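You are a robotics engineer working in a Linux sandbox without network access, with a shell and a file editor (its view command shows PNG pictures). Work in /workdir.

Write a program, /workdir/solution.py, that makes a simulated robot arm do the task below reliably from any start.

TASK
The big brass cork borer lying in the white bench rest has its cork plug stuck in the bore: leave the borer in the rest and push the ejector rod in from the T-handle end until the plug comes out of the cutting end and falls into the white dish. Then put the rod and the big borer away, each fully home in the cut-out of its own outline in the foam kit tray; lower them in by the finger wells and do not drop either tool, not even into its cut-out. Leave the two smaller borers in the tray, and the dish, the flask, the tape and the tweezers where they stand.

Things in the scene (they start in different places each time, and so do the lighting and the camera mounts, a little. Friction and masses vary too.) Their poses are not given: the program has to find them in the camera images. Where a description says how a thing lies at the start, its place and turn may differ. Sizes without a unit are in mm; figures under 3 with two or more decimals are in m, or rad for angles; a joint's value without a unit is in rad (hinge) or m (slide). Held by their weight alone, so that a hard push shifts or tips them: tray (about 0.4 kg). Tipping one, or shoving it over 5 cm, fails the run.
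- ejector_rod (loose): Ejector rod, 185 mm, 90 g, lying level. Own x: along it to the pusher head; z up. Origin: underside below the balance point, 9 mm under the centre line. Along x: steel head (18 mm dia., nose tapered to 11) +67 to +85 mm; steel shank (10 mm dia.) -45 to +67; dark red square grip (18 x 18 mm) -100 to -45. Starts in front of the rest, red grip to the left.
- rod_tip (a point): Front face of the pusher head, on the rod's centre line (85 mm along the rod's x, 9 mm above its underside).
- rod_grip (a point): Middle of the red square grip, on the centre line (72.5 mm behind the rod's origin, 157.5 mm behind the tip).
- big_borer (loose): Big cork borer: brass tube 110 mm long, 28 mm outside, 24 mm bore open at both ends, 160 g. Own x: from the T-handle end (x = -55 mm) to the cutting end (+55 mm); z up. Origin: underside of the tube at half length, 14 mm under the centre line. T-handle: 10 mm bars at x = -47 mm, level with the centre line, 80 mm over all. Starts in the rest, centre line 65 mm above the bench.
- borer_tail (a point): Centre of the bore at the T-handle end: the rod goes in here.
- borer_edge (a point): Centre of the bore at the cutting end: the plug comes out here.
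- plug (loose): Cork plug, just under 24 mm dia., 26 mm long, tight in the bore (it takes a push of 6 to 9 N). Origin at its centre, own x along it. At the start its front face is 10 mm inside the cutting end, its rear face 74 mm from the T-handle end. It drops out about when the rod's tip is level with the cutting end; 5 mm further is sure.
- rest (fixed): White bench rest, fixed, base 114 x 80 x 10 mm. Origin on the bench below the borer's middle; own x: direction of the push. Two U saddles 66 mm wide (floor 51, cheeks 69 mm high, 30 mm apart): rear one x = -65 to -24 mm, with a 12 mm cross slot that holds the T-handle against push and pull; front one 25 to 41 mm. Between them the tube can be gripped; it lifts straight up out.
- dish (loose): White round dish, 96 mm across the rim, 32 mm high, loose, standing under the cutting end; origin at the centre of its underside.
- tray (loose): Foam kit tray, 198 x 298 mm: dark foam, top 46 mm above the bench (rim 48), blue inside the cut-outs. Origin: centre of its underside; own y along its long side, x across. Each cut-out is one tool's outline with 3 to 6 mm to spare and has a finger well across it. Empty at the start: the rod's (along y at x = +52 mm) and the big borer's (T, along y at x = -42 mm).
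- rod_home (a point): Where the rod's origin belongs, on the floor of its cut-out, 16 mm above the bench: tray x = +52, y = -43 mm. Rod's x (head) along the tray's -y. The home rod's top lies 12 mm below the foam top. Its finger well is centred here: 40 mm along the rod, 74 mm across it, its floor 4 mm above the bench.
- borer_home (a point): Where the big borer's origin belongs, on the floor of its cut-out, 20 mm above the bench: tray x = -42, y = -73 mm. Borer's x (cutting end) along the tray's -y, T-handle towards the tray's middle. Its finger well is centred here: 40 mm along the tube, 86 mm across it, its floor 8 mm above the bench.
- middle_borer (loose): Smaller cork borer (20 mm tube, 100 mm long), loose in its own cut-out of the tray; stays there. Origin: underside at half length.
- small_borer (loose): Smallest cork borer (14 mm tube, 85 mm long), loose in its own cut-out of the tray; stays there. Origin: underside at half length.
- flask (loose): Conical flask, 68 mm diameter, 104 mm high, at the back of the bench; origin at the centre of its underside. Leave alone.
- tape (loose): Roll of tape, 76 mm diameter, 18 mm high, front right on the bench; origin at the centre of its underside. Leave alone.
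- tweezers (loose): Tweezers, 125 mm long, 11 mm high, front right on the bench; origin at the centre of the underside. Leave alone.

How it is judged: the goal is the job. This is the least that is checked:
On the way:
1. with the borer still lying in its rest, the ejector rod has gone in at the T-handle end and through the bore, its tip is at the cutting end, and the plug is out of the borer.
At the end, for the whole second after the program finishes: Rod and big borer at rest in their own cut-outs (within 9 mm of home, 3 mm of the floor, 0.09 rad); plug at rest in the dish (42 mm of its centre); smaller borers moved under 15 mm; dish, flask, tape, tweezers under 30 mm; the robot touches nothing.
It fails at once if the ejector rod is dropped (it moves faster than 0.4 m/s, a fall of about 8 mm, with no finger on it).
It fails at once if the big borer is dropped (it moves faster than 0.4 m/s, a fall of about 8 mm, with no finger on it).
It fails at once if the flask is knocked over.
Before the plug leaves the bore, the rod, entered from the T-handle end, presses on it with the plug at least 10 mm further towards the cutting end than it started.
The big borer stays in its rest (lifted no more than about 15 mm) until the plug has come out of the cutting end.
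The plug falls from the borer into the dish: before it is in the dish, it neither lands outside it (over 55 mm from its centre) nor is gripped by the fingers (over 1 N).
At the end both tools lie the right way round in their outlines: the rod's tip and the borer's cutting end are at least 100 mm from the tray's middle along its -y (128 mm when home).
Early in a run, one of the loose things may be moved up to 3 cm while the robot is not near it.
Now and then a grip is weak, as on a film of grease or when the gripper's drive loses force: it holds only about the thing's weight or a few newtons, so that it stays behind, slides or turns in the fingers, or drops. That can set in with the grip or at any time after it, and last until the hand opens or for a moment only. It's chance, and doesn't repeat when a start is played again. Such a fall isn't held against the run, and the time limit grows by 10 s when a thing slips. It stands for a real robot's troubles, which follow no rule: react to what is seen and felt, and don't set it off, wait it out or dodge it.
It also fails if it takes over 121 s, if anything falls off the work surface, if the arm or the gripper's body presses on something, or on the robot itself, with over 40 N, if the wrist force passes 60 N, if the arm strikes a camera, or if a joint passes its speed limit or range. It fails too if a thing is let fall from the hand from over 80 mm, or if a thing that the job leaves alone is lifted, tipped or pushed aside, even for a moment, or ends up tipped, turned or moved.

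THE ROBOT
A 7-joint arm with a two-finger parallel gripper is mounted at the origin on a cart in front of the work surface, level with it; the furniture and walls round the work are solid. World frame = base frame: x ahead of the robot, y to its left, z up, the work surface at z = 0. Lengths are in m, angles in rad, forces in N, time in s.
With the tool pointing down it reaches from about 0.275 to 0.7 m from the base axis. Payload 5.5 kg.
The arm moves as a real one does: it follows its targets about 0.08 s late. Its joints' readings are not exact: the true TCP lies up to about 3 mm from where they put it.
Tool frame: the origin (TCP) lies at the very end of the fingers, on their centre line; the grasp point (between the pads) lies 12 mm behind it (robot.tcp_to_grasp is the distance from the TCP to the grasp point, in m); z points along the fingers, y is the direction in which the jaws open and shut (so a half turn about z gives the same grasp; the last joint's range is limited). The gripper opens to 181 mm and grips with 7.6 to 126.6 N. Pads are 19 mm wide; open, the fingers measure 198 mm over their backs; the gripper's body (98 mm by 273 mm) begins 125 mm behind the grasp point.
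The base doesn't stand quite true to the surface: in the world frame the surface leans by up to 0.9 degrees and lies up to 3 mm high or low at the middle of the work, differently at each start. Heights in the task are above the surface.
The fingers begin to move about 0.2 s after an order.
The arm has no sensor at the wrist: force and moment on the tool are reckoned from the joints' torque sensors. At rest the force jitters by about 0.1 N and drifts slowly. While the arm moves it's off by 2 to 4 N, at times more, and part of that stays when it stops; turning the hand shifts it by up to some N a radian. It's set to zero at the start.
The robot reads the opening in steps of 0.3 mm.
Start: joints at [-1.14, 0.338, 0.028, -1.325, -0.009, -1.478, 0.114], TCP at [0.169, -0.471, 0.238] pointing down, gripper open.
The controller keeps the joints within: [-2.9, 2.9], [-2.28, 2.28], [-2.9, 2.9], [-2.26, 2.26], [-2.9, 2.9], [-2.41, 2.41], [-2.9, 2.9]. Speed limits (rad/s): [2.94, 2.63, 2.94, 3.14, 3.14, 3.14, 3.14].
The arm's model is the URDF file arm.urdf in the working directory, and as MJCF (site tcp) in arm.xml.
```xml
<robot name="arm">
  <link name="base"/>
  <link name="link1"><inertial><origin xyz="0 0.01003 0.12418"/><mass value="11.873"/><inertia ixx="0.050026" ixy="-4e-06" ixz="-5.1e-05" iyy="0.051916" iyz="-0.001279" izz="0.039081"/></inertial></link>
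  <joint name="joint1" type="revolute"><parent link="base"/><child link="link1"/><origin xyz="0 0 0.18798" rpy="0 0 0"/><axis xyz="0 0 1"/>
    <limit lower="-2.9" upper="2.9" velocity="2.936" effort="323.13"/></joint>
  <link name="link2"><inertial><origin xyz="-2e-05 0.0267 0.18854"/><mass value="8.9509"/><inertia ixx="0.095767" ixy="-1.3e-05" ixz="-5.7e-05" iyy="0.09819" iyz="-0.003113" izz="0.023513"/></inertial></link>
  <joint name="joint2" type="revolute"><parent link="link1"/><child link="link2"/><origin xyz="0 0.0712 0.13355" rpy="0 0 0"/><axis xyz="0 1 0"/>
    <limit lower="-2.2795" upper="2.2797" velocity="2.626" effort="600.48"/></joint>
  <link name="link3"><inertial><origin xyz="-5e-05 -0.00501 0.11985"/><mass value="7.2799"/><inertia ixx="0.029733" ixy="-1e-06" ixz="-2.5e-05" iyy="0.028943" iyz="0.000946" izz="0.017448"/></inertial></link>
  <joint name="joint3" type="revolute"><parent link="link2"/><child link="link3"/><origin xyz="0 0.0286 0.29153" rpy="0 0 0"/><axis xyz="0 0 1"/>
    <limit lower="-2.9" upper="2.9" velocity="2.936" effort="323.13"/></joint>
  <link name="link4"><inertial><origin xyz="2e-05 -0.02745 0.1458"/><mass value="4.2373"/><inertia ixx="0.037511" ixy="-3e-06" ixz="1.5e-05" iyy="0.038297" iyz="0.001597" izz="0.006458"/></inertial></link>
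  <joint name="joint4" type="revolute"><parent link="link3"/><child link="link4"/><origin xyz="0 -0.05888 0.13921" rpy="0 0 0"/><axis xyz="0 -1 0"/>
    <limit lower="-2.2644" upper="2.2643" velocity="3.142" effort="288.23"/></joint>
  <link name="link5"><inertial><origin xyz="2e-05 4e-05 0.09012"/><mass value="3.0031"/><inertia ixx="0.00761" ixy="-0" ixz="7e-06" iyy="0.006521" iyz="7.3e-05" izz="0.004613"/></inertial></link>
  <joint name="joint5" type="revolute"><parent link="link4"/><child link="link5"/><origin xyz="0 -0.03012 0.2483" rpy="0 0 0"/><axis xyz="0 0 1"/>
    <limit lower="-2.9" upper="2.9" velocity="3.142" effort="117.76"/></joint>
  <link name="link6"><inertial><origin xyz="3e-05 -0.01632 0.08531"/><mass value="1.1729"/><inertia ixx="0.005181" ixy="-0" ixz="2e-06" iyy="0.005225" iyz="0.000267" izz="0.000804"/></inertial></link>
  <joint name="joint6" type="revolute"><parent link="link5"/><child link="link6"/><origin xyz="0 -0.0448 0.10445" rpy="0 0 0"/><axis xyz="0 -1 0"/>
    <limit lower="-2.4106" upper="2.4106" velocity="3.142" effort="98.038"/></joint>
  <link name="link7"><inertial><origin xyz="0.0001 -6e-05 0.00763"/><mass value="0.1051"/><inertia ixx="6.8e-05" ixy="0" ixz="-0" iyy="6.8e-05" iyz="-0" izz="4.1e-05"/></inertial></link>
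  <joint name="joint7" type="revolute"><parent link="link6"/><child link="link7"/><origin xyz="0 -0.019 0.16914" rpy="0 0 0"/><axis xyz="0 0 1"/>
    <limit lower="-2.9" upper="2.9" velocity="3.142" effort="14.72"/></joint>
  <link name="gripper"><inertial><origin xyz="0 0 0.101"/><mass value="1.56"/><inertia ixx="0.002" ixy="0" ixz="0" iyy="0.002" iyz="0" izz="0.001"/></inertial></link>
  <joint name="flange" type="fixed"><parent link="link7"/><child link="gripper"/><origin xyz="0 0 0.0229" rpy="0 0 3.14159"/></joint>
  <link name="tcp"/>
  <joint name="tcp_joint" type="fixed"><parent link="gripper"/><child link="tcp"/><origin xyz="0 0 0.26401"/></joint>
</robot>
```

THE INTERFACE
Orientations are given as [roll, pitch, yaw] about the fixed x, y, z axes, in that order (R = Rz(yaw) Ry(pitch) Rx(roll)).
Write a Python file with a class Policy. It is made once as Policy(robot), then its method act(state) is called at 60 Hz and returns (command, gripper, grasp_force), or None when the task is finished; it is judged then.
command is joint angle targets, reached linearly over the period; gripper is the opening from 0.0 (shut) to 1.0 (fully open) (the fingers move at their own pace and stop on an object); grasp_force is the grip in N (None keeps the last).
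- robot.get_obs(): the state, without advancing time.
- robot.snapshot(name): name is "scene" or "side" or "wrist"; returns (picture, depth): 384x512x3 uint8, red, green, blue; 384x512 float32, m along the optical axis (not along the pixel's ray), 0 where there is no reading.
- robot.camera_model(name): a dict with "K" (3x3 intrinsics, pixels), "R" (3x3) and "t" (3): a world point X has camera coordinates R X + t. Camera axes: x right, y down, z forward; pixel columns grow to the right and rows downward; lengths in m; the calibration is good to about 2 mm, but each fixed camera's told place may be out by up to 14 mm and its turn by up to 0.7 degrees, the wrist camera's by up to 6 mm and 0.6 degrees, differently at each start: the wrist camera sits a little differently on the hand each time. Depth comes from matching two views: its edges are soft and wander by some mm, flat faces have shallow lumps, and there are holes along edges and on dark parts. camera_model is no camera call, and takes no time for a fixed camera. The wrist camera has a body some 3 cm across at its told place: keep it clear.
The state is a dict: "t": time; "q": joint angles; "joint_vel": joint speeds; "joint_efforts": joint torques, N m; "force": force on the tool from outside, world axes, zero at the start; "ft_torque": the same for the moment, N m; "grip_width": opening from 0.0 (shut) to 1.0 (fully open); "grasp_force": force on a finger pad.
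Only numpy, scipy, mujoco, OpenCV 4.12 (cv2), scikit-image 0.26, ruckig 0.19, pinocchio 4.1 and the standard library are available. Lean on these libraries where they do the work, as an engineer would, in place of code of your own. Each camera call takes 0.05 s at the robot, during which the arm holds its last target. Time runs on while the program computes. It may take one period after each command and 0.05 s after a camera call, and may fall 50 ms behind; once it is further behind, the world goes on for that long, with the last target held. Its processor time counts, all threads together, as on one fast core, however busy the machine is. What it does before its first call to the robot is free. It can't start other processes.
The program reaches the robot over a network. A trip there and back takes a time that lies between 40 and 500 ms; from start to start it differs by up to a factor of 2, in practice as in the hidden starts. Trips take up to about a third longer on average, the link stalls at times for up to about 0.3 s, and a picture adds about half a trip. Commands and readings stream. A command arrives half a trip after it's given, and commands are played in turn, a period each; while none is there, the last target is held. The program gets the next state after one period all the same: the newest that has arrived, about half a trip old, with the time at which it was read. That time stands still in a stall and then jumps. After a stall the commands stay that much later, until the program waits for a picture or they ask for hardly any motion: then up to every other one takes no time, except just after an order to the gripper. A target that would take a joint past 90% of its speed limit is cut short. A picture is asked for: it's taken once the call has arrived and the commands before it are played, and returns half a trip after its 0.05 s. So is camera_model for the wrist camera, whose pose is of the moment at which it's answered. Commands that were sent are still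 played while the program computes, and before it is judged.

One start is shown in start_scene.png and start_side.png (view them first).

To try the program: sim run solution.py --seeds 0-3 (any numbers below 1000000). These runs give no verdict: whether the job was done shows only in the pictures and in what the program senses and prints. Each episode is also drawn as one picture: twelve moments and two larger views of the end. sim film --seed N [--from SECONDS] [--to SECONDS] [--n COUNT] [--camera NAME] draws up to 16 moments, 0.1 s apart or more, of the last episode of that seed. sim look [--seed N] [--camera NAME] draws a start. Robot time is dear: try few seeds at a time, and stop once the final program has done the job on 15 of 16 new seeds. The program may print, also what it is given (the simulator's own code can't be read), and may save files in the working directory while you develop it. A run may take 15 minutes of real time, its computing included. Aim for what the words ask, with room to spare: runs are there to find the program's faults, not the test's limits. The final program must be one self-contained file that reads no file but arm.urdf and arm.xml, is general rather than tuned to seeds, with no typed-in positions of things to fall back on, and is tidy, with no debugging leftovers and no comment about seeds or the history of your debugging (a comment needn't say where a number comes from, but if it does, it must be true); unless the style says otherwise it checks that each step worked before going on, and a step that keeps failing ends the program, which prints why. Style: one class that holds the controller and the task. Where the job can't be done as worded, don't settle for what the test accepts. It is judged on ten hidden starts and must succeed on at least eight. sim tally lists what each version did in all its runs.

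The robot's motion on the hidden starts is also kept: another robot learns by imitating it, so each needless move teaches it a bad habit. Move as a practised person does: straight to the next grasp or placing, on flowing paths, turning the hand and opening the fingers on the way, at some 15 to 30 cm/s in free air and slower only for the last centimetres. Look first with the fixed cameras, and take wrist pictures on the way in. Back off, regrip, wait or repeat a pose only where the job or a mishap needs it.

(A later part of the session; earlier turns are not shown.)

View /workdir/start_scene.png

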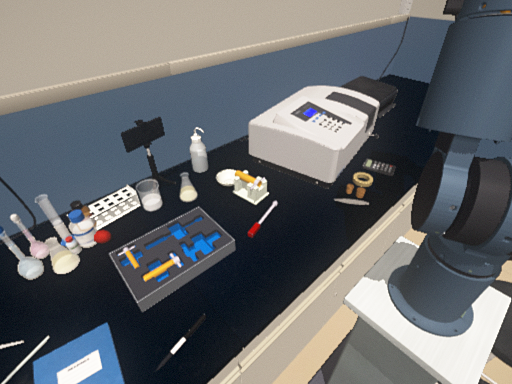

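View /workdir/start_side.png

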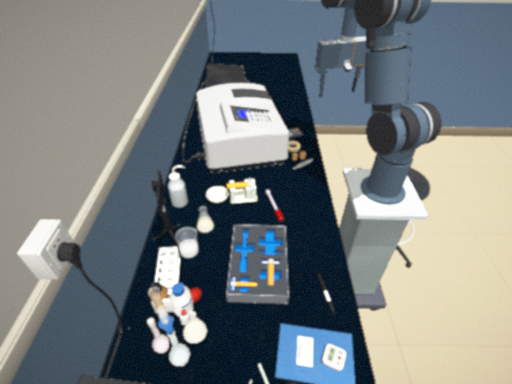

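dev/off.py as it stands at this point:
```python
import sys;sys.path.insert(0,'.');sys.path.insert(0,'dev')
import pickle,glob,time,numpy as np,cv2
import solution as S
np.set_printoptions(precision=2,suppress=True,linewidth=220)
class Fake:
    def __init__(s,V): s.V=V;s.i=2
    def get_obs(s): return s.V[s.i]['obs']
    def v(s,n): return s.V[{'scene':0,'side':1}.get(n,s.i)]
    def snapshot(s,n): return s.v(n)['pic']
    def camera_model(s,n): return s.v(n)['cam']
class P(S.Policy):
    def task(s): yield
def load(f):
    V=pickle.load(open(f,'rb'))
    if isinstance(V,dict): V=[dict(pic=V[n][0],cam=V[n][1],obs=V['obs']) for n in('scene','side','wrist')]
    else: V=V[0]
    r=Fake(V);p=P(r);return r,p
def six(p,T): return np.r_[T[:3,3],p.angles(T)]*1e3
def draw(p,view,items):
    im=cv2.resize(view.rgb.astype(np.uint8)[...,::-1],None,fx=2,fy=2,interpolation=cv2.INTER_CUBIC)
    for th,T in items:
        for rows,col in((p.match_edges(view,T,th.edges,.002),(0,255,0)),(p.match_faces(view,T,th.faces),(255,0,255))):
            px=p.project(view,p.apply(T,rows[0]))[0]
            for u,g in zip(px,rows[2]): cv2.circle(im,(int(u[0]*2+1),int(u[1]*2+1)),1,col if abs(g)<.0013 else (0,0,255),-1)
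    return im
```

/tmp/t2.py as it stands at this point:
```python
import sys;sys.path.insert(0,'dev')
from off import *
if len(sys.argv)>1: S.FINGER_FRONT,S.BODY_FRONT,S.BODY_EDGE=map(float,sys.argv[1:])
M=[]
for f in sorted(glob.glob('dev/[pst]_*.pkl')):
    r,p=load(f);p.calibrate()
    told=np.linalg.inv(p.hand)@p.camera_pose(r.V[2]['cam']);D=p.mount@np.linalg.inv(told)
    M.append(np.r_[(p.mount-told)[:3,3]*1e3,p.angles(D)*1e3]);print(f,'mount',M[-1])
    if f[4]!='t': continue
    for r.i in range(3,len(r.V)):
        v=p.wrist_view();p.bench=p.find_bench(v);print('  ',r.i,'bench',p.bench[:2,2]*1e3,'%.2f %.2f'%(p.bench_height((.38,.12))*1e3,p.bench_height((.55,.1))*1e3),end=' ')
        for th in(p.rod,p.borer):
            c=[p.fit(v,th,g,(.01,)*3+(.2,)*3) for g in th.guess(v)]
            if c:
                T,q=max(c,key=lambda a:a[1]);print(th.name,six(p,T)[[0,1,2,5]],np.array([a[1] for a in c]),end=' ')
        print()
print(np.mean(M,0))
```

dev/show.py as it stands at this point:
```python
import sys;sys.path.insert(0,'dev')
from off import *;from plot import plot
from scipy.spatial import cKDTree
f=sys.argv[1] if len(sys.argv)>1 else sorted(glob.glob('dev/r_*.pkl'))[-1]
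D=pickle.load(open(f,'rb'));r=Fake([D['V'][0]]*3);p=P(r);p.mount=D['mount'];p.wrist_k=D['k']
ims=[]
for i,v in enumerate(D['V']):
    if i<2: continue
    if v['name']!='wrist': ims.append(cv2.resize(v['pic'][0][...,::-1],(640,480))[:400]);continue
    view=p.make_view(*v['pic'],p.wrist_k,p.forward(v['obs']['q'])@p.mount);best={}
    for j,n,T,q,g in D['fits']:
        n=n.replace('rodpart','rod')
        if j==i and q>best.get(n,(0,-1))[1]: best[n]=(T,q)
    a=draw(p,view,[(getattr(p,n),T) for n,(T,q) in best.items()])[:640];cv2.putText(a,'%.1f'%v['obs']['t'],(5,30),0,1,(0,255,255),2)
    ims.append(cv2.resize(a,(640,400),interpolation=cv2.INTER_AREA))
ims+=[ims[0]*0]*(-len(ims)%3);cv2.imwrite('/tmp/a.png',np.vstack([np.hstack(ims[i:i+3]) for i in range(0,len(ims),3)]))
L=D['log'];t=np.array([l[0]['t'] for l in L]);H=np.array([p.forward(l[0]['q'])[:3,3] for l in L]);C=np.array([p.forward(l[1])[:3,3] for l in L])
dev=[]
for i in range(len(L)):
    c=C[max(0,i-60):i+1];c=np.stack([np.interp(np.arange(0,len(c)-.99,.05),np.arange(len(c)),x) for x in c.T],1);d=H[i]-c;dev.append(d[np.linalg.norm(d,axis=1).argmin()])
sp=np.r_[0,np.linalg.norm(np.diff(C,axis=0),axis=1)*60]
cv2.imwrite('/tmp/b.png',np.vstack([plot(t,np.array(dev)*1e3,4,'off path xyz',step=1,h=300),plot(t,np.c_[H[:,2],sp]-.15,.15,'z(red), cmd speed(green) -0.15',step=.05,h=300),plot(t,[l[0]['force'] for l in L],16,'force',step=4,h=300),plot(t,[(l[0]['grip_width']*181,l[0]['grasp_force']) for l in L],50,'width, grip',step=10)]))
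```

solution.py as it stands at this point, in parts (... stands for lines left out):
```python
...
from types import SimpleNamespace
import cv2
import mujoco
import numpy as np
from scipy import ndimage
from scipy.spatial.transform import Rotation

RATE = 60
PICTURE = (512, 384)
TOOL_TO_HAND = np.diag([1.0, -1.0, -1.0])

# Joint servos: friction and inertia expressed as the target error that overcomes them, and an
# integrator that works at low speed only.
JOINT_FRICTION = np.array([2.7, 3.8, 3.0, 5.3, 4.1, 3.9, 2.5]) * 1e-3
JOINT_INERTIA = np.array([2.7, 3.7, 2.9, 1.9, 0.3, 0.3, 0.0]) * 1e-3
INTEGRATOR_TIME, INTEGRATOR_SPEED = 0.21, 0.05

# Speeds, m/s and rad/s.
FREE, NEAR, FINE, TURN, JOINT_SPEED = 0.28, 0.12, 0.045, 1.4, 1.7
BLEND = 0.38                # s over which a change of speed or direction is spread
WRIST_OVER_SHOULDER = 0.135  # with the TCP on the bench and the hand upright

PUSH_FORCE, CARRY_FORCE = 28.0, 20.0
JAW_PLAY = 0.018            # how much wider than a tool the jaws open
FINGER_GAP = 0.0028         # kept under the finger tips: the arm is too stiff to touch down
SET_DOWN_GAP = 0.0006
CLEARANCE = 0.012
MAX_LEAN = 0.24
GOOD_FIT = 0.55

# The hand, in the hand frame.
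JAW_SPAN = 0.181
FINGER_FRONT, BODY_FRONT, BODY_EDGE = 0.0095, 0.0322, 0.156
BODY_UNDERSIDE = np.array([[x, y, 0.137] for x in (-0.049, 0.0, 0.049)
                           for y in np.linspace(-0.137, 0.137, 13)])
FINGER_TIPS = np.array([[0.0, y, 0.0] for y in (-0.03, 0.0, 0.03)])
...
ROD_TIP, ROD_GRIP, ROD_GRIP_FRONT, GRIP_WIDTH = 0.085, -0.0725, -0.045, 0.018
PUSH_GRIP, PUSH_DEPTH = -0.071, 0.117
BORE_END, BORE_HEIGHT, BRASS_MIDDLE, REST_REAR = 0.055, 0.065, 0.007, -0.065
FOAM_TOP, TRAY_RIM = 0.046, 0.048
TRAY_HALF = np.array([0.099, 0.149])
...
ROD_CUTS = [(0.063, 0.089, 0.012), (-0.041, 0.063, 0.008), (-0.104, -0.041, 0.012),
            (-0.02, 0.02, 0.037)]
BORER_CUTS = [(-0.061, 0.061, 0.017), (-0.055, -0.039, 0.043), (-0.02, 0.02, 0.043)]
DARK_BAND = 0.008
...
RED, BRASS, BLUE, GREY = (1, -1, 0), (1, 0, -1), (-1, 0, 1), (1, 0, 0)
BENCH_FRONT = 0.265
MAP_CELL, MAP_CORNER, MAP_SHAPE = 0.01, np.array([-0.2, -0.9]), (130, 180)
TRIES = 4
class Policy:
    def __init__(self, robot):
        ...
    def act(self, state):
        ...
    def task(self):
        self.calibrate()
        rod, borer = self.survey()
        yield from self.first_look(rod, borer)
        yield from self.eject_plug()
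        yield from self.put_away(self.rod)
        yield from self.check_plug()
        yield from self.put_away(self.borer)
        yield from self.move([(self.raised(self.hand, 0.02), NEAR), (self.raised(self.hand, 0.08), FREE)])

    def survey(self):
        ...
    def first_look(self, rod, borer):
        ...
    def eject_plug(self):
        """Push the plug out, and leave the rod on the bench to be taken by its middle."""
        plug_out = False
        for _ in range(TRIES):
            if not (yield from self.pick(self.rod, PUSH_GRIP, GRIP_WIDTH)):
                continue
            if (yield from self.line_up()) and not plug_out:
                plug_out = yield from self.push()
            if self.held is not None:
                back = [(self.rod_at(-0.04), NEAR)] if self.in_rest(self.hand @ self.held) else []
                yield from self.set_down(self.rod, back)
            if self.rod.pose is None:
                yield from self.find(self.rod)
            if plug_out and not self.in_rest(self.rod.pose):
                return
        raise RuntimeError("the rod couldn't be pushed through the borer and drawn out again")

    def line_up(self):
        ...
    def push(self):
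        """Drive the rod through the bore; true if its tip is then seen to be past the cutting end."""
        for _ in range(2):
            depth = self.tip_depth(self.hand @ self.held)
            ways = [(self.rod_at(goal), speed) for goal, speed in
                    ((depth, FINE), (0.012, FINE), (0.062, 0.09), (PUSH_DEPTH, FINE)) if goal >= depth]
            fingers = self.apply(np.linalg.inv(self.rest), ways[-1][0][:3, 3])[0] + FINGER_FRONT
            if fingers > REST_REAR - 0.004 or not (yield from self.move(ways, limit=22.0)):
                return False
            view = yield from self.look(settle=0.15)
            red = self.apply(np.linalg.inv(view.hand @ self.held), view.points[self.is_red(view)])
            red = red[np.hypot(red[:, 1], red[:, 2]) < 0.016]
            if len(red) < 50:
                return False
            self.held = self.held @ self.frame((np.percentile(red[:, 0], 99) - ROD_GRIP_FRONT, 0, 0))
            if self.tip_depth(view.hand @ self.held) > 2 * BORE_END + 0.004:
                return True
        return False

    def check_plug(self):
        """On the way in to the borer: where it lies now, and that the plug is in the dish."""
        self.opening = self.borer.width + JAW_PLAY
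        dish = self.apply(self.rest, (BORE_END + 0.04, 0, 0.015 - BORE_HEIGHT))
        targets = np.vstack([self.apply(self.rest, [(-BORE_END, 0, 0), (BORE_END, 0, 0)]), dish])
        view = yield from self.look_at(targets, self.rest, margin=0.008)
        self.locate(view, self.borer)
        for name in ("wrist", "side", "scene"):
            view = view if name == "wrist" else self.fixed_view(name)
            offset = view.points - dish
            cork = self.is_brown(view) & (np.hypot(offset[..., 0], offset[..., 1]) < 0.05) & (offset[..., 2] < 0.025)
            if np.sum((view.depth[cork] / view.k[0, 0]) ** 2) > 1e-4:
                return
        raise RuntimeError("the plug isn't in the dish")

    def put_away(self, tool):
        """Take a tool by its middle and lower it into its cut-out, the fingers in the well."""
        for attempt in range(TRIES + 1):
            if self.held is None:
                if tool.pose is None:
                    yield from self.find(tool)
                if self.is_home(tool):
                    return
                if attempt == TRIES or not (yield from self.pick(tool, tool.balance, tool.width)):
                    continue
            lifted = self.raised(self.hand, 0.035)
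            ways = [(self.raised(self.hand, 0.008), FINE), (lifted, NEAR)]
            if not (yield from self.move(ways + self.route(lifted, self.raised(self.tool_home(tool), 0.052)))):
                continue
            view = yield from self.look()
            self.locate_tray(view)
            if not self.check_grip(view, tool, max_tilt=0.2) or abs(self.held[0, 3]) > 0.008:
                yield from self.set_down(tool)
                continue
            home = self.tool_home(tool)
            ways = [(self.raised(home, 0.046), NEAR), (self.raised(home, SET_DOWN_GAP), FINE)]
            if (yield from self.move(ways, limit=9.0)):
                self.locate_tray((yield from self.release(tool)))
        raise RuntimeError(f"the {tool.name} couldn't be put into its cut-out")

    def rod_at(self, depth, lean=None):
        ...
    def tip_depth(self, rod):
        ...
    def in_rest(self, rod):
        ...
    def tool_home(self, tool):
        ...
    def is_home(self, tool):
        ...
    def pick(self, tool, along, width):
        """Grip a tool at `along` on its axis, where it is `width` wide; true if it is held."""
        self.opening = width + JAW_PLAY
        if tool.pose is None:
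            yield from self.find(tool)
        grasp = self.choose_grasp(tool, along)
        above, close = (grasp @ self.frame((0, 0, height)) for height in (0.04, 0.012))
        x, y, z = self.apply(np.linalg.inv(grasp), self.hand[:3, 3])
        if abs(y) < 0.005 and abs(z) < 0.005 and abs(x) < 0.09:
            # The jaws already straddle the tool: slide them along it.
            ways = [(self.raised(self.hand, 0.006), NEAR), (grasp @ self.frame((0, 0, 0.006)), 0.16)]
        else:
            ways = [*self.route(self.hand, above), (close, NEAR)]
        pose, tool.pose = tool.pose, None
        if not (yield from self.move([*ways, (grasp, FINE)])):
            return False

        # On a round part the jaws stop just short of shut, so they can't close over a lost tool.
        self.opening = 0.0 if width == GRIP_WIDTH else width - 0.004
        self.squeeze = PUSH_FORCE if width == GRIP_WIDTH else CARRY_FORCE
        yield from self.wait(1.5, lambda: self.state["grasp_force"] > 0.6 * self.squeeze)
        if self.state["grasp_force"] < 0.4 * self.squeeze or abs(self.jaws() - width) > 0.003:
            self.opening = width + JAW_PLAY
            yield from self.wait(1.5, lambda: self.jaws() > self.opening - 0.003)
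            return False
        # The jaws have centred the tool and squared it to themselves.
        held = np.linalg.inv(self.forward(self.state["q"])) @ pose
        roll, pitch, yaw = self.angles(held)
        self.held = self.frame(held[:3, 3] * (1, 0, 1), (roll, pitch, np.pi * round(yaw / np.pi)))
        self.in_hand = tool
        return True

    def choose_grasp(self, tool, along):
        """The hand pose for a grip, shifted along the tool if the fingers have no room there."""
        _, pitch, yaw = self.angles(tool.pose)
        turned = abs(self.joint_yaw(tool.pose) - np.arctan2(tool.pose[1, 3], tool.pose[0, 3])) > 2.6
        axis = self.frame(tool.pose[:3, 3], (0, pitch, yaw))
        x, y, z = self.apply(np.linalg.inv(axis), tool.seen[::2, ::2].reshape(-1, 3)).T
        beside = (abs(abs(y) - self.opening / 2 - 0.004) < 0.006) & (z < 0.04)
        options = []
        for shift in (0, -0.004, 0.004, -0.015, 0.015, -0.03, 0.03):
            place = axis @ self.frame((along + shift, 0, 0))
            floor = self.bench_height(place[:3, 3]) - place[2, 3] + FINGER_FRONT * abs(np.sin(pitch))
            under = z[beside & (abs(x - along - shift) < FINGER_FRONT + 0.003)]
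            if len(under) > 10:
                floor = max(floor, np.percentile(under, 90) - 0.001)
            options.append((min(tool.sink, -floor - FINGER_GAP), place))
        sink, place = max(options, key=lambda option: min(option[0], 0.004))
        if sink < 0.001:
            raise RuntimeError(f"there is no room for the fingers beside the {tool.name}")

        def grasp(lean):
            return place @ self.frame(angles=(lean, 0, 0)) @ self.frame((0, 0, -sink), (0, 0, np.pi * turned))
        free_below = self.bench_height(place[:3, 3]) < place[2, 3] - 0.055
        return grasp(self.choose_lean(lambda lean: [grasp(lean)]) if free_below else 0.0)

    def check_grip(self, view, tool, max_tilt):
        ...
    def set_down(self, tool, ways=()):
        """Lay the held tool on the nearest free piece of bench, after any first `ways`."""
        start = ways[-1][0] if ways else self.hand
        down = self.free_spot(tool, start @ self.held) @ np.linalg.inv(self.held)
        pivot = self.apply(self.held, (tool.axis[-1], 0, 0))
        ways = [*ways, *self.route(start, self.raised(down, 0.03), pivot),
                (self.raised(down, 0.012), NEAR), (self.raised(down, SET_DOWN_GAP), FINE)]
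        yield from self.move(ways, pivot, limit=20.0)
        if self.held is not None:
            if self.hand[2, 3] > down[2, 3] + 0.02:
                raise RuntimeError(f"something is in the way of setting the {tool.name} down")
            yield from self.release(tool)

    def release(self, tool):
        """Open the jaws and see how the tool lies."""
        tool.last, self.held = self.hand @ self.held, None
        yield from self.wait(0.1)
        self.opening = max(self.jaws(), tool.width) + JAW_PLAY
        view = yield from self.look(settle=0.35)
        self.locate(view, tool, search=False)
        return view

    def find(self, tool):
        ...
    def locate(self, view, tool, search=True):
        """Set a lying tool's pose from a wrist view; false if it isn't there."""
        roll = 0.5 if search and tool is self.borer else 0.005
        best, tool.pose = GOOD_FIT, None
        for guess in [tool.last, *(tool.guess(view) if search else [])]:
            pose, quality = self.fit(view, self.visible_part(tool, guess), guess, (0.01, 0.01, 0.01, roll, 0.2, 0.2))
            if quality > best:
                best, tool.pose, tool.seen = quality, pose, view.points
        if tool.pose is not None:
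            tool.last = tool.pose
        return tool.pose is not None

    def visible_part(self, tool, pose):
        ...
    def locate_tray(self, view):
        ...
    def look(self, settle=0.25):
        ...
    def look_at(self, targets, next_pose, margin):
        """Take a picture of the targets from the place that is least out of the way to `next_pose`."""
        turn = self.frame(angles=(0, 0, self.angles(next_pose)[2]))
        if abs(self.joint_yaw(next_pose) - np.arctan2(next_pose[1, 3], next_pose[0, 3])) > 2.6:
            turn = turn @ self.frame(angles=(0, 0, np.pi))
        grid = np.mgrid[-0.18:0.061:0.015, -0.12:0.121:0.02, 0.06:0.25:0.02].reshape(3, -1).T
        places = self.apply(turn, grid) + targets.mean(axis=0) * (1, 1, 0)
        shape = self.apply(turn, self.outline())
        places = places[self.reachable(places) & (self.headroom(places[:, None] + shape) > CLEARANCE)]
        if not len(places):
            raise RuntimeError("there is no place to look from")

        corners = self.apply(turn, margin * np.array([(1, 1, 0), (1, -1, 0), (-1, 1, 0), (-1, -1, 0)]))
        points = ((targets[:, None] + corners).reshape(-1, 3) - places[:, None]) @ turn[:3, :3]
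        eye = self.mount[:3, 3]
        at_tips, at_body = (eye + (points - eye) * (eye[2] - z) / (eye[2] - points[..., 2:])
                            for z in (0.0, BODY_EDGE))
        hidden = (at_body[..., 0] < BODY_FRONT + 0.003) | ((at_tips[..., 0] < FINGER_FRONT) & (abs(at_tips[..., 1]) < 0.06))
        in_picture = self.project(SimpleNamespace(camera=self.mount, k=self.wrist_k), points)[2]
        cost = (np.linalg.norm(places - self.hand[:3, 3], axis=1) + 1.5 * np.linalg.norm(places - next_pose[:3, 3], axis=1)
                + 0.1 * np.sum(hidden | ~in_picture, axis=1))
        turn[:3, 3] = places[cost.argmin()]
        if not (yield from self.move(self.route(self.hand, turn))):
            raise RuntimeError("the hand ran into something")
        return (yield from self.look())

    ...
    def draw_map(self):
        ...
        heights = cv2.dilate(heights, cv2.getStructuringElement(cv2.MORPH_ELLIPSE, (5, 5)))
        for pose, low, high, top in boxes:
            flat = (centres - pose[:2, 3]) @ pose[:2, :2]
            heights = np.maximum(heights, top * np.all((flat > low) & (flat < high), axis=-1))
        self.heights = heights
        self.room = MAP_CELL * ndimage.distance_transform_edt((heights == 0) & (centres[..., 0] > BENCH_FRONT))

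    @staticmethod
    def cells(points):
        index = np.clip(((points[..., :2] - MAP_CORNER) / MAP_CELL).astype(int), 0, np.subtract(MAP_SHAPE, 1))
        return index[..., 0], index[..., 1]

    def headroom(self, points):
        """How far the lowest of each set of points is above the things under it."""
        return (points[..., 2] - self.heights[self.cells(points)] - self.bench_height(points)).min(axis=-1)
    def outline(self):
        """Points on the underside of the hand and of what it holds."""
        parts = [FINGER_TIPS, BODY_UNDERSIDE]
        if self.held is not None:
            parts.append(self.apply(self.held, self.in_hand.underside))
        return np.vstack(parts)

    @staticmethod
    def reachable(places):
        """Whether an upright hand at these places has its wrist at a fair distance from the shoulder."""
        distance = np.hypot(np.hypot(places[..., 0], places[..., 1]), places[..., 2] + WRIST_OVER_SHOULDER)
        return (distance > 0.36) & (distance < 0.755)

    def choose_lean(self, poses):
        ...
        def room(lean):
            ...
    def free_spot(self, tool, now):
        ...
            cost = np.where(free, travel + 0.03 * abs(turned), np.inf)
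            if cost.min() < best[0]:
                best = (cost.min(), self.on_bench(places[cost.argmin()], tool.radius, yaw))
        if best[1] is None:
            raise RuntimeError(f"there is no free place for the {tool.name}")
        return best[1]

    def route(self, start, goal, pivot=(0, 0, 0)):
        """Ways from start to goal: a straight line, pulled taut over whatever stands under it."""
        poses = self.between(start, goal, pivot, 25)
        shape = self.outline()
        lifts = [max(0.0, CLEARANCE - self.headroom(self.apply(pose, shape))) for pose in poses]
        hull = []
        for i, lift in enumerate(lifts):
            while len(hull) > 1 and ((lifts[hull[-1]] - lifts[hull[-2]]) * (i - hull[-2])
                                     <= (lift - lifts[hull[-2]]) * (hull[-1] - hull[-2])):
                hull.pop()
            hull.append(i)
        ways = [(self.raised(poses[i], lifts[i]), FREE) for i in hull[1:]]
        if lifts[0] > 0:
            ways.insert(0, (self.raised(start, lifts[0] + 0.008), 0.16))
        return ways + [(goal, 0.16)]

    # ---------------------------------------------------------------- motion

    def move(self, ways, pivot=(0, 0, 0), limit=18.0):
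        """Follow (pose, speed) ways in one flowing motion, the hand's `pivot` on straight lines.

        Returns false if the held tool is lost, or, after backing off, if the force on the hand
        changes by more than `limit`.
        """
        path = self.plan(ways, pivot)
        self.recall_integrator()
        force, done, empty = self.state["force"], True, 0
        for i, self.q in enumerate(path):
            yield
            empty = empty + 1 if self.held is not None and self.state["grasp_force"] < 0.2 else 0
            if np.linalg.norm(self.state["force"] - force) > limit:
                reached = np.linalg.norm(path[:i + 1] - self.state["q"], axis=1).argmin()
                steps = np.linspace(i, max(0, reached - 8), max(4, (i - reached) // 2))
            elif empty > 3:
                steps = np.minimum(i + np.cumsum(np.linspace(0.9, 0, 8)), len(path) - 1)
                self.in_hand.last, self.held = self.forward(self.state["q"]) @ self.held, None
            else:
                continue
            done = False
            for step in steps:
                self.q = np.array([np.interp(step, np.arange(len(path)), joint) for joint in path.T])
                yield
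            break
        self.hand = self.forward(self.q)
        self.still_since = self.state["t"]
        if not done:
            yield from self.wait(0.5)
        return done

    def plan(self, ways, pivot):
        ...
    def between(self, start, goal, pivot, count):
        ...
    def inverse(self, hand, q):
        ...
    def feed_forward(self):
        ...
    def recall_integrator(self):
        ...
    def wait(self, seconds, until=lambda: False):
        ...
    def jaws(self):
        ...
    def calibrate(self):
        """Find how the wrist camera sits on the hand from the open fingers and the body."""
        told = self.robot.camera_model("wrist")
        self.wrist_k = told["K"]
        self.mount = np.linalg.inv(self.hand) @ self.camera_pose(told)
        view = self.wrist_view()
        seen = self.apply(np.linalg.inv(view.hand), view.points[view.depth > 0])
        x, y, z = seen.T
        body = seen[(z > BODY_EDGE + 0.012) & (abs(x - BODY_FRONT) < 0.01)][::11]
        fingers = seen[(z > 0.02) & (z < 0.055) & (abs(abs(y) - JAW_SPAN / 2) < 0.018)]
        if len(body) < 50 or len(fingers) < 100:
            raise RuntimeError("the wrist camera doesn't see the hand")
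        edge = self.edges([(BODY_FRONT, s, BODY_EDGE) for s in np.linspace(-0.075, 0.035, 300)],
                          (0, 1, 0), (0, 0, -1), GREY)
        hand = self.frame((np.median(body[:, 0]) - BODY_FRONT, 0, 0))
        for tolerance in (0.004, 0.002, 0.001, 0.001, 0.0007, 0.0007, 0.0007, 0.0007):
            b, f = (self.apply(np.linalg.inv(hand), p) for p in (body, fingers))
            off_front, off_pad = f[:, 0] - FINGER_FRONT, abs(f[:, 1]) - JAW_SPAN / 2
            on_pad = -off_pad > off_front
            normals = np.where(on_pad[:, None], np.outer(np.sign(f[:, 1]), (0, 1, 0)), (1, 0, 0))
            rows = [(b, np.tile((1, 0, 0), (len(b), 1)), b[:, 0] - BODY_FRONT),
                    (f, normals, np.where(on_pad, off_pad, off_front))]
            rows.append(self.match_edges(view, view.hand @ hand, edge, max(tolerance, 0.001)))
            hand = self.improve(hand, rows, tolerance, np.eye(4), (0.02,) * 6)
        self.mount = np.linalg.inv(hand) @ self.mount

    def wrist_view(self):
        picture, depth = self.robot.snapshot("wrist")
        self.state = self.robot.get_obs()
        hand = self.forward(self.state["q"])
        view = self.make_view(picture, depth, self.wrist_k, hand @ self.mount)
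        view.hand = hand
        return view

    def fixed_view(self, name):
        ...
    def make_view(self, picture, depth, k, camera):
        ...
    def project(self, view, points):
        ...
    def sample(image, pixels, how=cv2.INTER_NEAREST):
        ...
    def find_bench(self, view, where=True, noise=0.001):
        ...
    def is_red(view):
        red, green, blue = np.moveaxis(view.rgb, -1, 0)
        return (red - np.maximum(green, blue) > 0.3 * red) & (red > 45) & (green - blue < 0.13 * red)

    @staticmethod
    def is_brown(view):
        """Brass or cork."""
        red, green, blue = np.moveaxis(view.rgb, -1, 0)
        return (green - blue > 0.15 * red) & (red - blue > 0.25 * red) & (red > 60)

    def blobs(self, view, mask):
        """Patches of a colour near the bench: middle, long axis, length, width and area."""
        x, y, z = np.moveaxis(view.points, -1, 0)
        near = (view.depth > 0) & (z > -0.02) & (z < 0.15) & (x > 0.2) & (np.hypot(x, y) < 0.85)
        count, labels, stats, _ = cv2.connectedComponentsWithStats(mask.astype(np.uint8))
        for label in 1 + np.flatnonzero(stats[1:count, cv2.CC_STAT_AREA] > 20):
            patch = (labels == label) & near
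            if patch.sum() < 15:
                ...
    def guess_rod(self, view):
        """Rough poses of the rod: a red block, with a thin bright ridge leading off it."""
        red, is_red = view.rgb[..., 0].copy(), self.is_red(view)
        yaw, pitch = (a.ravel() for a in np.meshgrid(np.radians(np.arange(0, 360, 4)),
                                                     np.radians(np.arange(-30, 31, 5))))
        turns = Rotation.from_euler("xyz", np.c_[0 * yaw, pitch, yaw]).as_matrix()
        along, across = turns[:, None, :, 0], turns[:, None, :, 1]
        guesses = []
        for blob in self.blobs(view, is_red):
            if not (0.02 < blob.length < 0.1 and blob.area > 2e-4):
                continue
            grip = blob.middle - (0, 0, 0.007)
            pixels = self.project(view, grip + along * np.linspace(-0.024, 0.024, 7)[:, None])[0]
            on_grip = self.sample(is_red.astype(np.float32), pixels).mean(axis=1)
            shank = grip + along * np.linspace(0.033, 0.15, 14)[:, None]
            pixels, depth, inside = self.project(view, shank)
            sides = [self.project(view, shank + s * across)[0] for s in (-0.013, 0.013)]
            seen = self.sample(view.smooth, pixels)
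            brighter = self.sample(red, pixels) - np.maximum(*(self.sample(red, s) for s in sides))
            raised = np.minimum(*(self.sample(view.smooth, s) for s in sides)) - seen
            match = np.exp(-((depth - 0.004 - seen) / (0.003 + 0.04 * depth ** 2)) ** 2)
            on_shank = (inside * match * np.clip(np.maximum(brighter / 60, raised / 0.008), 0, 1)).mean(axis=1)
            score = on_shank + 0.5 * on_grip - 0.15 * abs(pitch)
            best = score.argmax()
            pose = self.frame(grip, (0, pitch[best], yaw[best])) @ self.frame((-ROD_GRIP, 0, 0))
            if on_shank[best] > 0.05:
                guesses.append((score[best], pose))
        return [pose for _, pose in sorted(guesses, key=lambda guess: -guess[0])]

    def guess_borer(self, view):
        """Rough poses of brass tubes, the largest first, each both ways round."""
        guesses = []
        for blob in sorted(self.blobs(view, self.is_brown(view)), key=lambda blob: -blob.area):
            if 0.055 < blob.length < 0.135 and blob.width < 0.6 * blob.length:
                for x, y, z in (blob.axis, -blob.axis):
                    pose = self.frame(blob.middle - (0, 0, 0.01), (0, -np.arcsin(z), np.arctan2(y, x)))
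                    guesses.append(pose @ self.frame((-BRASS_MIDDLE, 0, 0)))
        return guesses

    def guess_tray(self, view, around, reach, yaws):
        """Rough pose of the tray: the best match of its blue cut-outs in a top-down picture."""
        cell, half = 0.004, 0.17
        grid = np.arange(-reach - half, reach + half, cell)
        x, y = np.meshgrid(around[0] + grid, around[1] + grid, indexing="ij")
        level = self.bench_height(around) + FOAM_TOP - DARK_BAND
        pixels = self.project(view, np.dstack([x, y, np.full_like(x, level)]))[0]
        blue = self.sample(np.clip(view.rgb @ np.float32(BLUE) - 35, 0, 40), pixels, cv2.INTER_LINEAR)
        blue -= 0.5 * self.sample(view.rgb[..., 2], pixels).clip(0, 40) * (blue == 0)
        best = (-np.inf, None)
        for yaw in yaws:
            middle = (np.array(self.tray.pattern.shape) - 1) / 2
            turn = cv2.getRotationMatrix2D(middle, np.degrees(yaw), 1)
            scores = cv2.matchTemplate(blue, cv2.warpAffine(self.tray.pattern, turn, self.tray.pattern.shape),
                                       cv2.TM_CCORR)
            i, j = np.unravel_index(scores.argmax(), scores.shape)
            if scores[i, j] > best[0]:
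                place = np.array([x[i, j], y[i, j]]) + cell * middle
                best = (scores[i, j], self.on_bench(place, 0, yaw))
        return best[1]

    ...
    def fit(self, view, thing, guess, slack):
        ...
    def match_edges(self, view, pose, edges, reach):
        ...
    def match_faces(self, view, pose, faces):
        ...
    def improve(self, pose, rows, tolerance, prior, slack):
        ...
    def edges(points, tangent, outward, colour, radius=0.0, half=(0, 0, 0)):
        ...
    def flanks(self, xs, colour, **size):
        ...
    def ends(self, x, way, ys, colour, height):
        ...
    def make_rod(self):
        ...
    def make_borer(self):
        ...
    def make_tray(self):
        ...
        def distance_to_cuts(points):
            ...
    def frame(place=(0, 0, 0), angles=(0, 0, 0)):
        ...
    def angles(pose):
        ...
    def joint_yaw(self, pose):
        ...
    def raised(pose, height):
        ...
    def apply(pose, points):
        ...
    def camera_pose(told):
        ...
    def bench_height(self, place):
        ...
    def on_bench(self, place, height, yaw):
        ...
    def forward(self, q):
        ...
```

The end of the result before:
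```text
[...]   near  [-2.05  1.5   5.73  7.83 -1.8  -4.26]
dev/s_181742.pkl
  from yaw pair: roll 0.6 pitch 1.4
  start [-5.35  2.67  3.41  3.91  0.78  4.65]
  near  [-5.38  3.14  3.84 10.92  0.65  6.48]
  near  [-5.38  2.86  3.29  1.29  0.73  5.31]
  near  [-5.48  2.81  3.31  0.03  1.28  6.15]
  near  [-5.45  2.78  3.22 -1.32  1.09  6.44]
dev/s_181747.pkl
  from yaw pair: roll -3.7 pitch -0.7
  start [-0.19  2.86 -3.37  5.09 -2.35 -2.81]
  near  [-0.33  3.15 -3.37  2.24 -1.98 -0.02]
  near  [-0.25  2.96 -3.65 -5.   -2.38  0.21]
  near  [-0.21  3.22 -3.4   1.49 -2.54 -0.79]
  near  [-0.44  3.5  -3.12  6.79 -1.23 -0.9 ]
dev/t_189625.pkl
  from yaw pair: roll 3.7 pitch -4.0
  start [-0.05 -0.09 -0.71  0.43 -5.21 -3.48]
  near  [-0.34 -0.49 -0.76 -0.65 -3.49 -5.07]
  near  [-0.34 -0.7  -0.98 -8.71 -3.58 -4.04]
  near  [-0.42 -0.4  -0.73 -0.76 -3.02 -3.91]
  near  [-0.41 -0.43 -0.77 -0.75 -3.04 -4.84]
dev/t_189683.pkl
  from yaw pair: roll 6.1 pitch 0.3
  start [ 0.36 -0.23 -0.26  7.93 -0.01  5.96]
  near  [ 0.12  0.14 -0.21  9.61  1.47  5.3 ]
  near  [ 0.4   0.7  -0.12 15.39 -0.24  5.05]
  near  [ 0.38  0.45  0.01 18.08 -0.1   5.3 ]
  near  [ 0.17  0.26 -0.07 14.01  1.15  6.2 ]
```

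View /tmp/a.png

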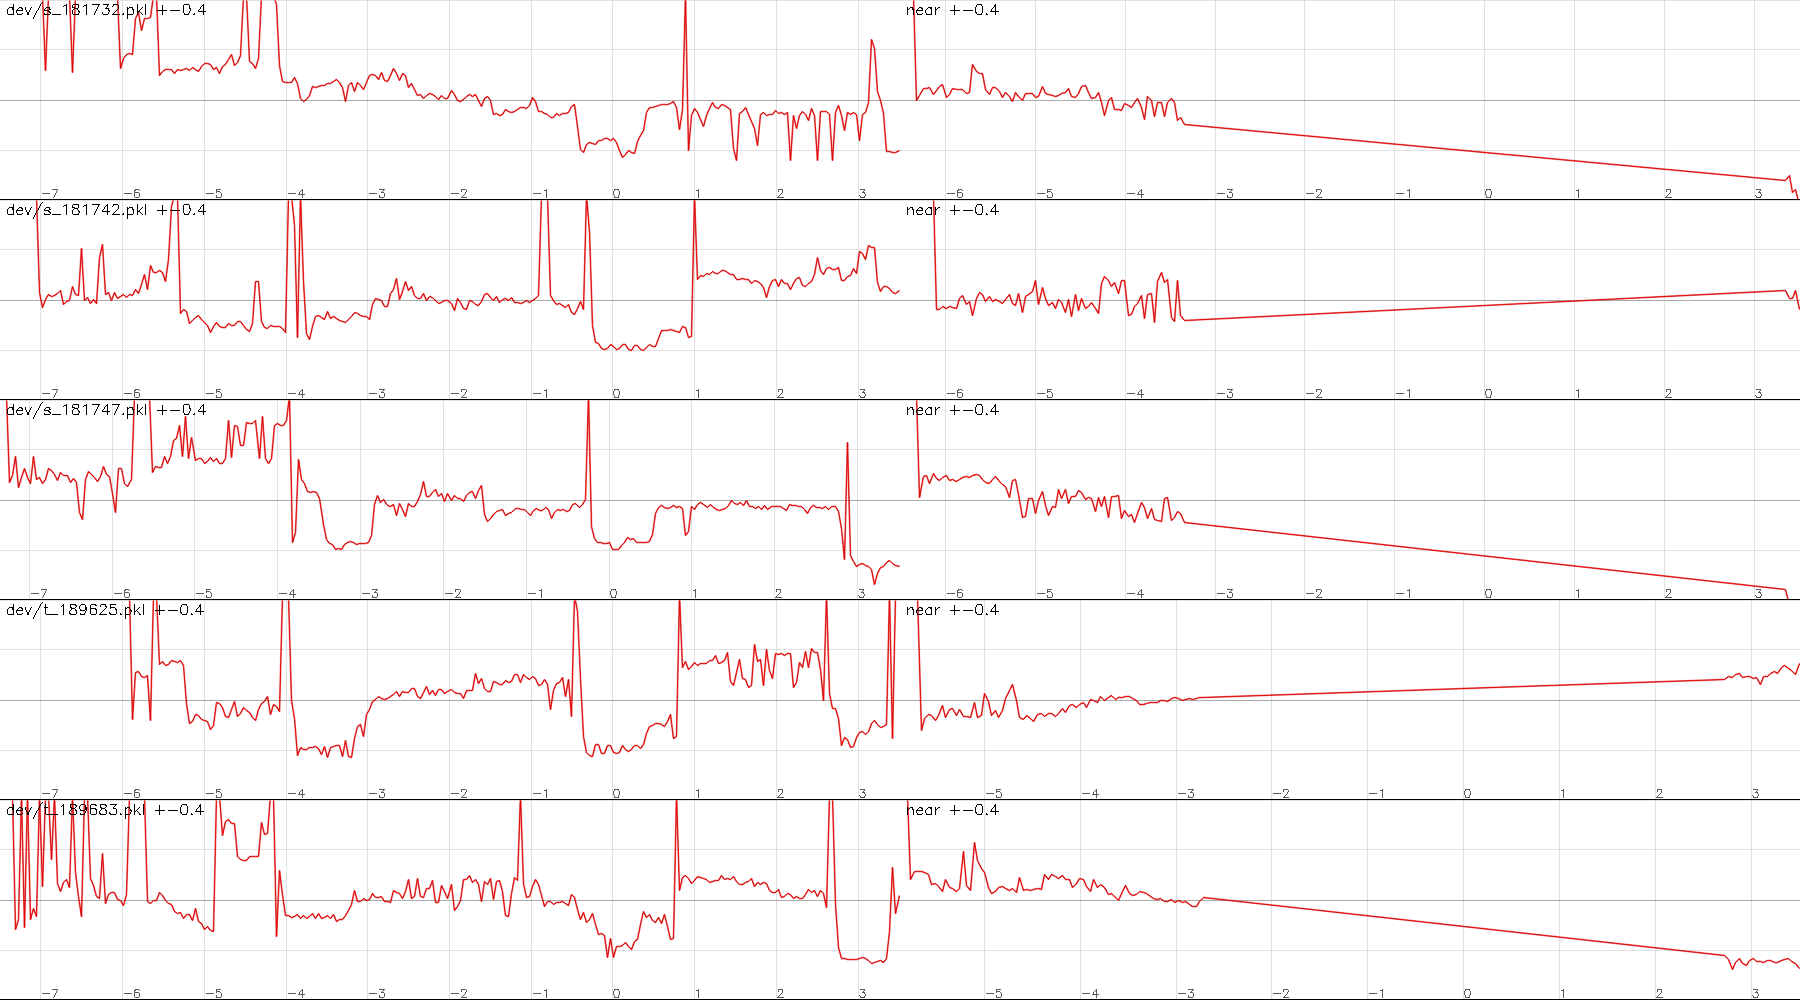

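```bash
cd /workdir; cat > dev/ed.py <<'E'
s=open('solution.py').read()
def rep(a,b):
    global s
    assert s.count(a)==1,(a,s.count(a))
    s=s.replace(a,b)
def between(a,b,new):
    global s
    i=s.index(a);j=s.index(b,i);s=s[:i]+new+s[j:]
def save(): open('solution.py','w').write(s)
E
python - <<'E'
import sys;sys.path.insert(0,'dev')
from ed import *
rep("""            hand = self.improve(hand, rows, tolerance, np.eye(4), (0.02,) * 6)""",
"""            # The hand shows too little of the camera's roll, so that stays as told.
            hand = self.improve(hand, rows, tolerance, np.eye(4), (0.02, 0.02, 0.02, 1e-4, 0.02, 0.02))""")
rep("""        hand = self.forward(self.state["q"])
        view""","""        hand = self.forward(self.state["q"] - EXPOSURE * self.state["joint_vel"])
        view""")
rep("PICTURE = (512, 384)\n","PICTURE, EXPOSURE = (512, 384), 0.05\n")
rep("""# Joint servos: friction and inertia expressed as the target error that overcomes them, and an
# integrator that works at low speed only.
JOINT_FRICTION = np.array([2.7, 3.8, 3.0, 5.3, 4.1, 3.9, 2.5]) * 1e-3
JOINT_INERTIA = np.array([2.7, 3.7, 2.9, 1.9, 0.3, 0.3, 0.0]) * 1e-3""","""# Joint servos: friction and inertia expressed as the target error that overcomes them (set low,
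# as lagging is safer than overshooting), and an integrator that works at low speed only.
JOINT_FRICTION = np.array([2.0, 2.8, 2.2, 3.8, 3.0, 2.8, 1.8]) * 1e-3
JOINT_INERTIA = np.array([2.3, 3.2, 2.5, 1.6, 0.3, 0.3, 0.0]) * 1e-3""")
rep("SET_DOWN_GAP = 0.0006","SET_DOWN_GAP = 0.001")
rep("GOOD_FIT = 0.55","GOOD_FIT = 0.58")
rep("TRIES = 4","TRIES = 5")
rep("""        yield from self.move([(self.raised(self.hand, 0.02), NEAR), (self.raised(self.hand, 0.08), FREE)])
""","""        yield from self.move(self.rise())
""")
# guards
rep("limit=18.0):","limit=15.0):")
rep("""        changes by more than `limit`.
""","""        jumps by more than `limit`. (Its reading drifts by as much while the hand turns.)
""")
between("""        force, done, empty =""","""                reached =""","""        forces, done = [self.state["force"]], True
        for i, self.q in enumerate(path):
            yield
            forces.append(self.state["force"])
            if np.linalg.norm(forces[-1] - forces[max(0, i - RATE // 2)]) > limit:
""")
rep("elif empty > 3:","elif self.held is not None and self.jaws() < self.in_hand.width - 0.0025:")
rep("limit=22.0","limit=20.0")
rep("(red - np.maximum(green, blue) > 0.3 * red) & (red > 45) & (green - blue < 0.13 * red)","(red - np.maximum(green, blue) > 0.22 * red) & (red > 30) & (green - blue < 0.11 * red)")
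between("    @staticmethod\n    def is_brown","    def blobs","")
between("""        guesses = []
        for blob in sorted(self.blobs""","    def guess_tray",'''        red, green, blue = np.moveaxis(view.rgb, -1, 0)
        tubes = []
        for warmth in (0.25, 0.12):  # brass is pale when the picture is exposed for the dark bench
            is_brass = (green - blue > 0.6 * warmth * red) & (red - blue > warmth * red) & (red > 60)
            for blob in sorted(self.blobs(view, is_brass), key=lambda blob: -blob.area):
                new = all(np.linalg.norm(blob.middle - tube.middle) > 0.008 for tube in tubes)
                if new and 0.055 < blob.length < 0.135 and blob.width < 0.6 * blob.length:
                    tubes.append(blob)
        return [self.frame(tube.middle - (0, 0, 0.01), (0, -np.arcsin(z), np.arctan2(y, x)))
                @ self.frame((-BRASS_MIDDLE, 0, 0)) for tube in tubes for x, y, z in (tube.axis, -tube.axis)]

''')
between("""        blue = self.sample(np.clip""","        best = (-np.inf, None)","""        height = self.sample(view.points[..., 2].astype(np.float32), pixels) - self.bench_height(around)
        is_blue = self.sample(view.rgb @ np.float32(BLUE), pixels) > 40
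        evidence = np.float32(is_blue & (height > 0.003) & (height < FOAM_TOP))
        evidence -= ~is_blue & (abs(height - FOAM_TOP) < 0.008)
        middle = (np.array(self.tray.pattern.shape) - 1) / 2
""")
between("            middle = (np.array(self.tray.pattern.shape)","            i, j =","""            turn = cv2.getRotationMatrix2D(middle, np.degrees(yaw), 1)
            pattern = cv2.warpAffine(self.tray.pattern, turn, self.tray.pattern.shape)
            scores = cv2.matchTemplate(evidence, pattern, cv2.TM_CCORR)
""")
between("            cork = self.is_brown","            if np.sum((view.depth[cork]","""            inside = (np.hypot(offset[..., 0], offset[..., 1]) < 0.05) & (offset[..., 2] < 0.025)
            inside &= view.rgb[..., 0] > 50
            warmth = 1 - view.rgb[..., 2] / np.maximum(view.rgb[..., 0], 1)
            cork = inside & (warmth > np.median(warmth[inside]) + 0.15) if inside.any() else inside
""")
# put away
between("        for attempt in range(TRIES + 1):","            lifted = self.raised(self.hand, 0.035)","""        blocked = 0
        for attempt in range(TRIES + 1):
            if self.held is None:
                if tool.pose is None:
                    yield from self.find(tool)
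                if self.is_home(tool):
                    return
                if attempt == TRIES or not (yield from self.pick(tool, tool.balance, tool.width)):
                    continue
""")
rep("""            if not self.check_grip(view, tool, max_tilt=0.2) or abs(self.held[0, 3]) > 0.008:
""","""            if not self.check_grip(view, tool, max_tilt=0.2) or abs(self.held[0, 3]) > 0.008 or blocked > 1:
                blocked = 0
""")
rep("""                self.locate_tray((yield from self.release(tool)))
""","""                self.locate_tray((yield from self.release(tool)))
            else:
                blocked += 1
""")
between("""        if self.state["grasp_force"] < 0.4""","        self.in_hand = tool",'''        if self.state["grasp_force"] < 0.4 * self.squeeze or abs(self.jaws() - width) > 0.003:
            yield from self.release(tool)
            return False
        # The jaws have centred the tool and squared it to themselves.
        held = np.linalg.inv(self.forward(self.state["q"])) @ pose
        roll, pitch, yaw = self.angles(held)
        self.held = self.frame(held[:3, 3] * (1, 0, 1), (0 if square else roll, pitch, np.pi * round(yaw / np.pi)))
''')
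rep("""        self.opening = 0.0 if width == GRIP_WIDTH else width - 0.004
        self.squeeze = PUSH_FORCE if width == GRIP_WIDTH else CARRY_FORCE
""","""        square = width == GRIP_WIDTH
        self.opening, self.squeeze = (0.0, PUSH_FORCE) if square else (width - 0.004, CARRY_FORCE)
""")
rep("""            ways = [(self.raised(self.hand, 0.006), NEAR), (grasp @ self.frame((0, 0, 0.006)), 0.16)]
""","""            lift = self.frame((0, 0, min(0.006, abs(x) / 4)))
            ways = [(self.hand @ lift, NEAR), (grasp @ lift, BRISK)]
""")
rep("FREE, NEAR, FINE, TURN, JOINT_SPEED = 0.28, 0.12, 0.045, 1.4, 1.7","FREE, BRISK, NEAR, FINE = 0.28, 0.16, 0.12, 0.045\nTURN, JOINT_SPEED = 1.4, 1.7")
rep("lifts[0] + 0.008), 0.16))","lifts[0] + 0.008), BRISK))");rep("[(goal, 0.16)]","[(goal, BRISK)]")
rep("""        tool.last, self.held = self.hand @ self.held, None
        yield from self.wait(0.1)
""","""        if self.held is not None:
            tool.last, self.held = self.hand @ self.held, None
""")
rep("""                best, tool.pose, tool.seen = quality, pose, view.points
        if tool.pose is not None:
            tool.last = tool.pose
""","""                best, tool.pose = quality, pose
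        if tool.pose is not None:
            points = view.points[::2, ::2][view.depth[::2, ::2] > 0]
            x, _, z = self.apply(np.linalg.inv(view.hand), points).T
            tool.last, tool.seen = tool.pose, points[(x > 2 * FINGER_FRONT) | (z < -0.004)]
""")
rep("tool.seen[::2, ::2].reshape(-1, 3)","tool.seen")
rep("""        shape = self.apply(turn, self.outline())
""","""        places = places[places[:, 2] > next_pose[2, 3] + 0.035]
        shape = self.apply(turn, self.outline())
""")
rep("""        if not (yield from self.move(self.route(self.hand, turn))):
""","""        ways = self.rise(min(0.1, turn[2, 3]))
        if not (yield from self.move(ways + self.route(ways[-1][0], turn))):
""")
rep("    def route(self",'''    def rise(self, height=0.1):
        """Ways that draw the open fingers straight up from whatever they are beside."""
        lift = max(0.0, height - self.hand[2, 3])
        return [(self.raised(self.hand, min(lift, 0.02)), NEAR), (self.raised(self.hand, lift), FREE)]

    def route(self''')
rep("ways = self.rise(min(0.1, turn[2, 3]))","ways = self.rise(min(0.085, turn[2, 3]))")
save()
E
cat > /tmp/t7.py <<'E'
import sys;sys.path.insert(0,'dev')
from off import *
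for f in sorted(glob.glob('dev/[pst]_*.pkl')):
    r,p=load(f);p.calibrate();t=time.process_time();rod,bor=p.survey();print(f,six(p,rod)[[0,1,5]],six(p,bor)[[0,1,5]],six(p,p.tray.pose)[[0,1,5]],time.process_time()-t)
rng=np.random.default_rng(0)
for f in sorted(glob.glob('dev/r_*.pkl')):
  D=pickle.load(open(f,'rb'));p.mount=D['mount']
  for i,T in {j:T for j,n,T,q,g in D['fits'] if n=='tray' and q>.7}.items():
    v=D['V'][i];view=p.make_view(*v['pic'],p.wrist_k,p.forward(v['obs']['q'])@p.mount);p.bench=T;e=[]
    for k in range(8):
        p.tray.pose=T@p.frame((*rng.uniform(-.035,.035,2),0),(0,0,rng.uniform(-.15,.15)));p.locate_tray(view);e.append(abs(six(p,np.linalg.inv(T)@p.tray.pose)[:2]).max())
    print(i,np.array(e))
E
python /tmp/t7.py; python /tmp/t2.py | tail -14
```

```text
dev/p_176043.pkl [  493.78   154.82 -1884.96] [ 683.25   68.77 3068.97] [500. 440. -80.] 0.3816928860000002
dev/p_176046.pkl [  518.44   134.82 -1605.7 ] [ 634.07   36.93 3087.94] [548. 416. -80.] 0.40920881200000014
dev/s_181732.pkl [  537.45     7.51 -1466.08] [ 680.48   14.26 3070.17] [568. 328.  -0.] 0.40666886999999985
dev/s_181742.pkl [  475.41    55.99 -1954.77] [ 650.3   116.33 2960.1 ] [ 560.  404. -160.] 0.40213373299999944
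dev/s_181747.pkl [  458.35     0.41 -1745.33] [  637.53   160.52 -3008.82] [508. 436.  -0.] 0.38818517599999947
dev/t_189625.pkl [  523.8     30.4  -1535.89] [ 665.66  129.   3016.91] [584. 376. 160.] 0.3854778089999993
dev/t_189683.pkl [  459.63    49.38 -1675.52] [ 598.42   65.85 3122.68] [520. 372.  -0.] 0.39305572499999997
6 [0.05 0.03 0.05 0.08 0.12 0.09 0.11 0.08]
7 [0.02 0.01 0.16 0.01 0.02 0.01 0.07 0.01]
9 [0.02 0.02 0.03 0.02 0.02 0.08 0.04 0.07]
10 [0.04 0.08 0.04 0.05 0.09 0.07 0.09 0.08]
dev/s_181747.pkl mount [-0.82  2.47 -3.28  0.01 -2.37 -2.61]
dev/t_189625.pkl mount [-1.39 -0.38 -0.3   0.01 -5.22 -3.47]
   3 bench [  0.04 -14.82] -0.39 -0.69 rod [  517.52    19.04     6.97 -1557.65] [0.9] borer [659.66 122.23  64.41  31.09] [0.68 0.96] 
   4 bench [ -3.9  -12.53] -0.97 -0.56 rod [  517.32    18.29     6.28 -1560.68] [0.8] borer [659.85 122.53  64.93  21.98] [0.86 0.98] 
   5 bench [ -7.26 -17.12] -1.12 -0.23 rod [  518.04    20.58     6.95 -1556.32] [0.89] borer [659.82 122.81  65.7   22.25] [0.55 0.99] 
   6 bench [ -3.4  -11.58] -1.01 -0.67 rod [  517.94    18.76     7.12 -1557.94] [0.86 0.85] 
   7 bench [ -3.09 -10.35] -1.21 -0.89 
dev/t_189683.pkl mount [ 0.48 -0.08 -0.38  0.   -0.    6.17]
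   3 bench [14.53 -2.15] 0.84 -1.68 rod [  456.3     57.37     8.43 -1743.44] [0.91] borer [571.01  63.32  62.66   6.99] [0.53 0.91 0.1  0.08] 
   4 bench [8.8  3.26] -0.24 -1.68 rod [  452.89    40.08     4.79 -1757.96] [0.44] borer [571.52  62.79  63.02   5.49] [0.53 0.93] 
   5 bench [ 2.37 -2.77] -0.98 -1.44 rod [  457.92    56.27     7.2  -1742.36] [0.93] borer [572.41  63.5   63.16  -7.6 ] [0.53 0.88] 
   6 bench [9.43 4.21] -0.32 -1.84 rod [  456.58    56.07     8.01 -1743.31] [0.94] 
   7 bench [10.1   5.83] -0.79 -2.39 rod [  456.44    55.94     7.78 -1745.95] [0.94] borer [ 510.48   47.61   18.15 1563.82] [0.08 0.13] 
[-0.87  0.78  0.58  0.   -1.58 -0.34]
```

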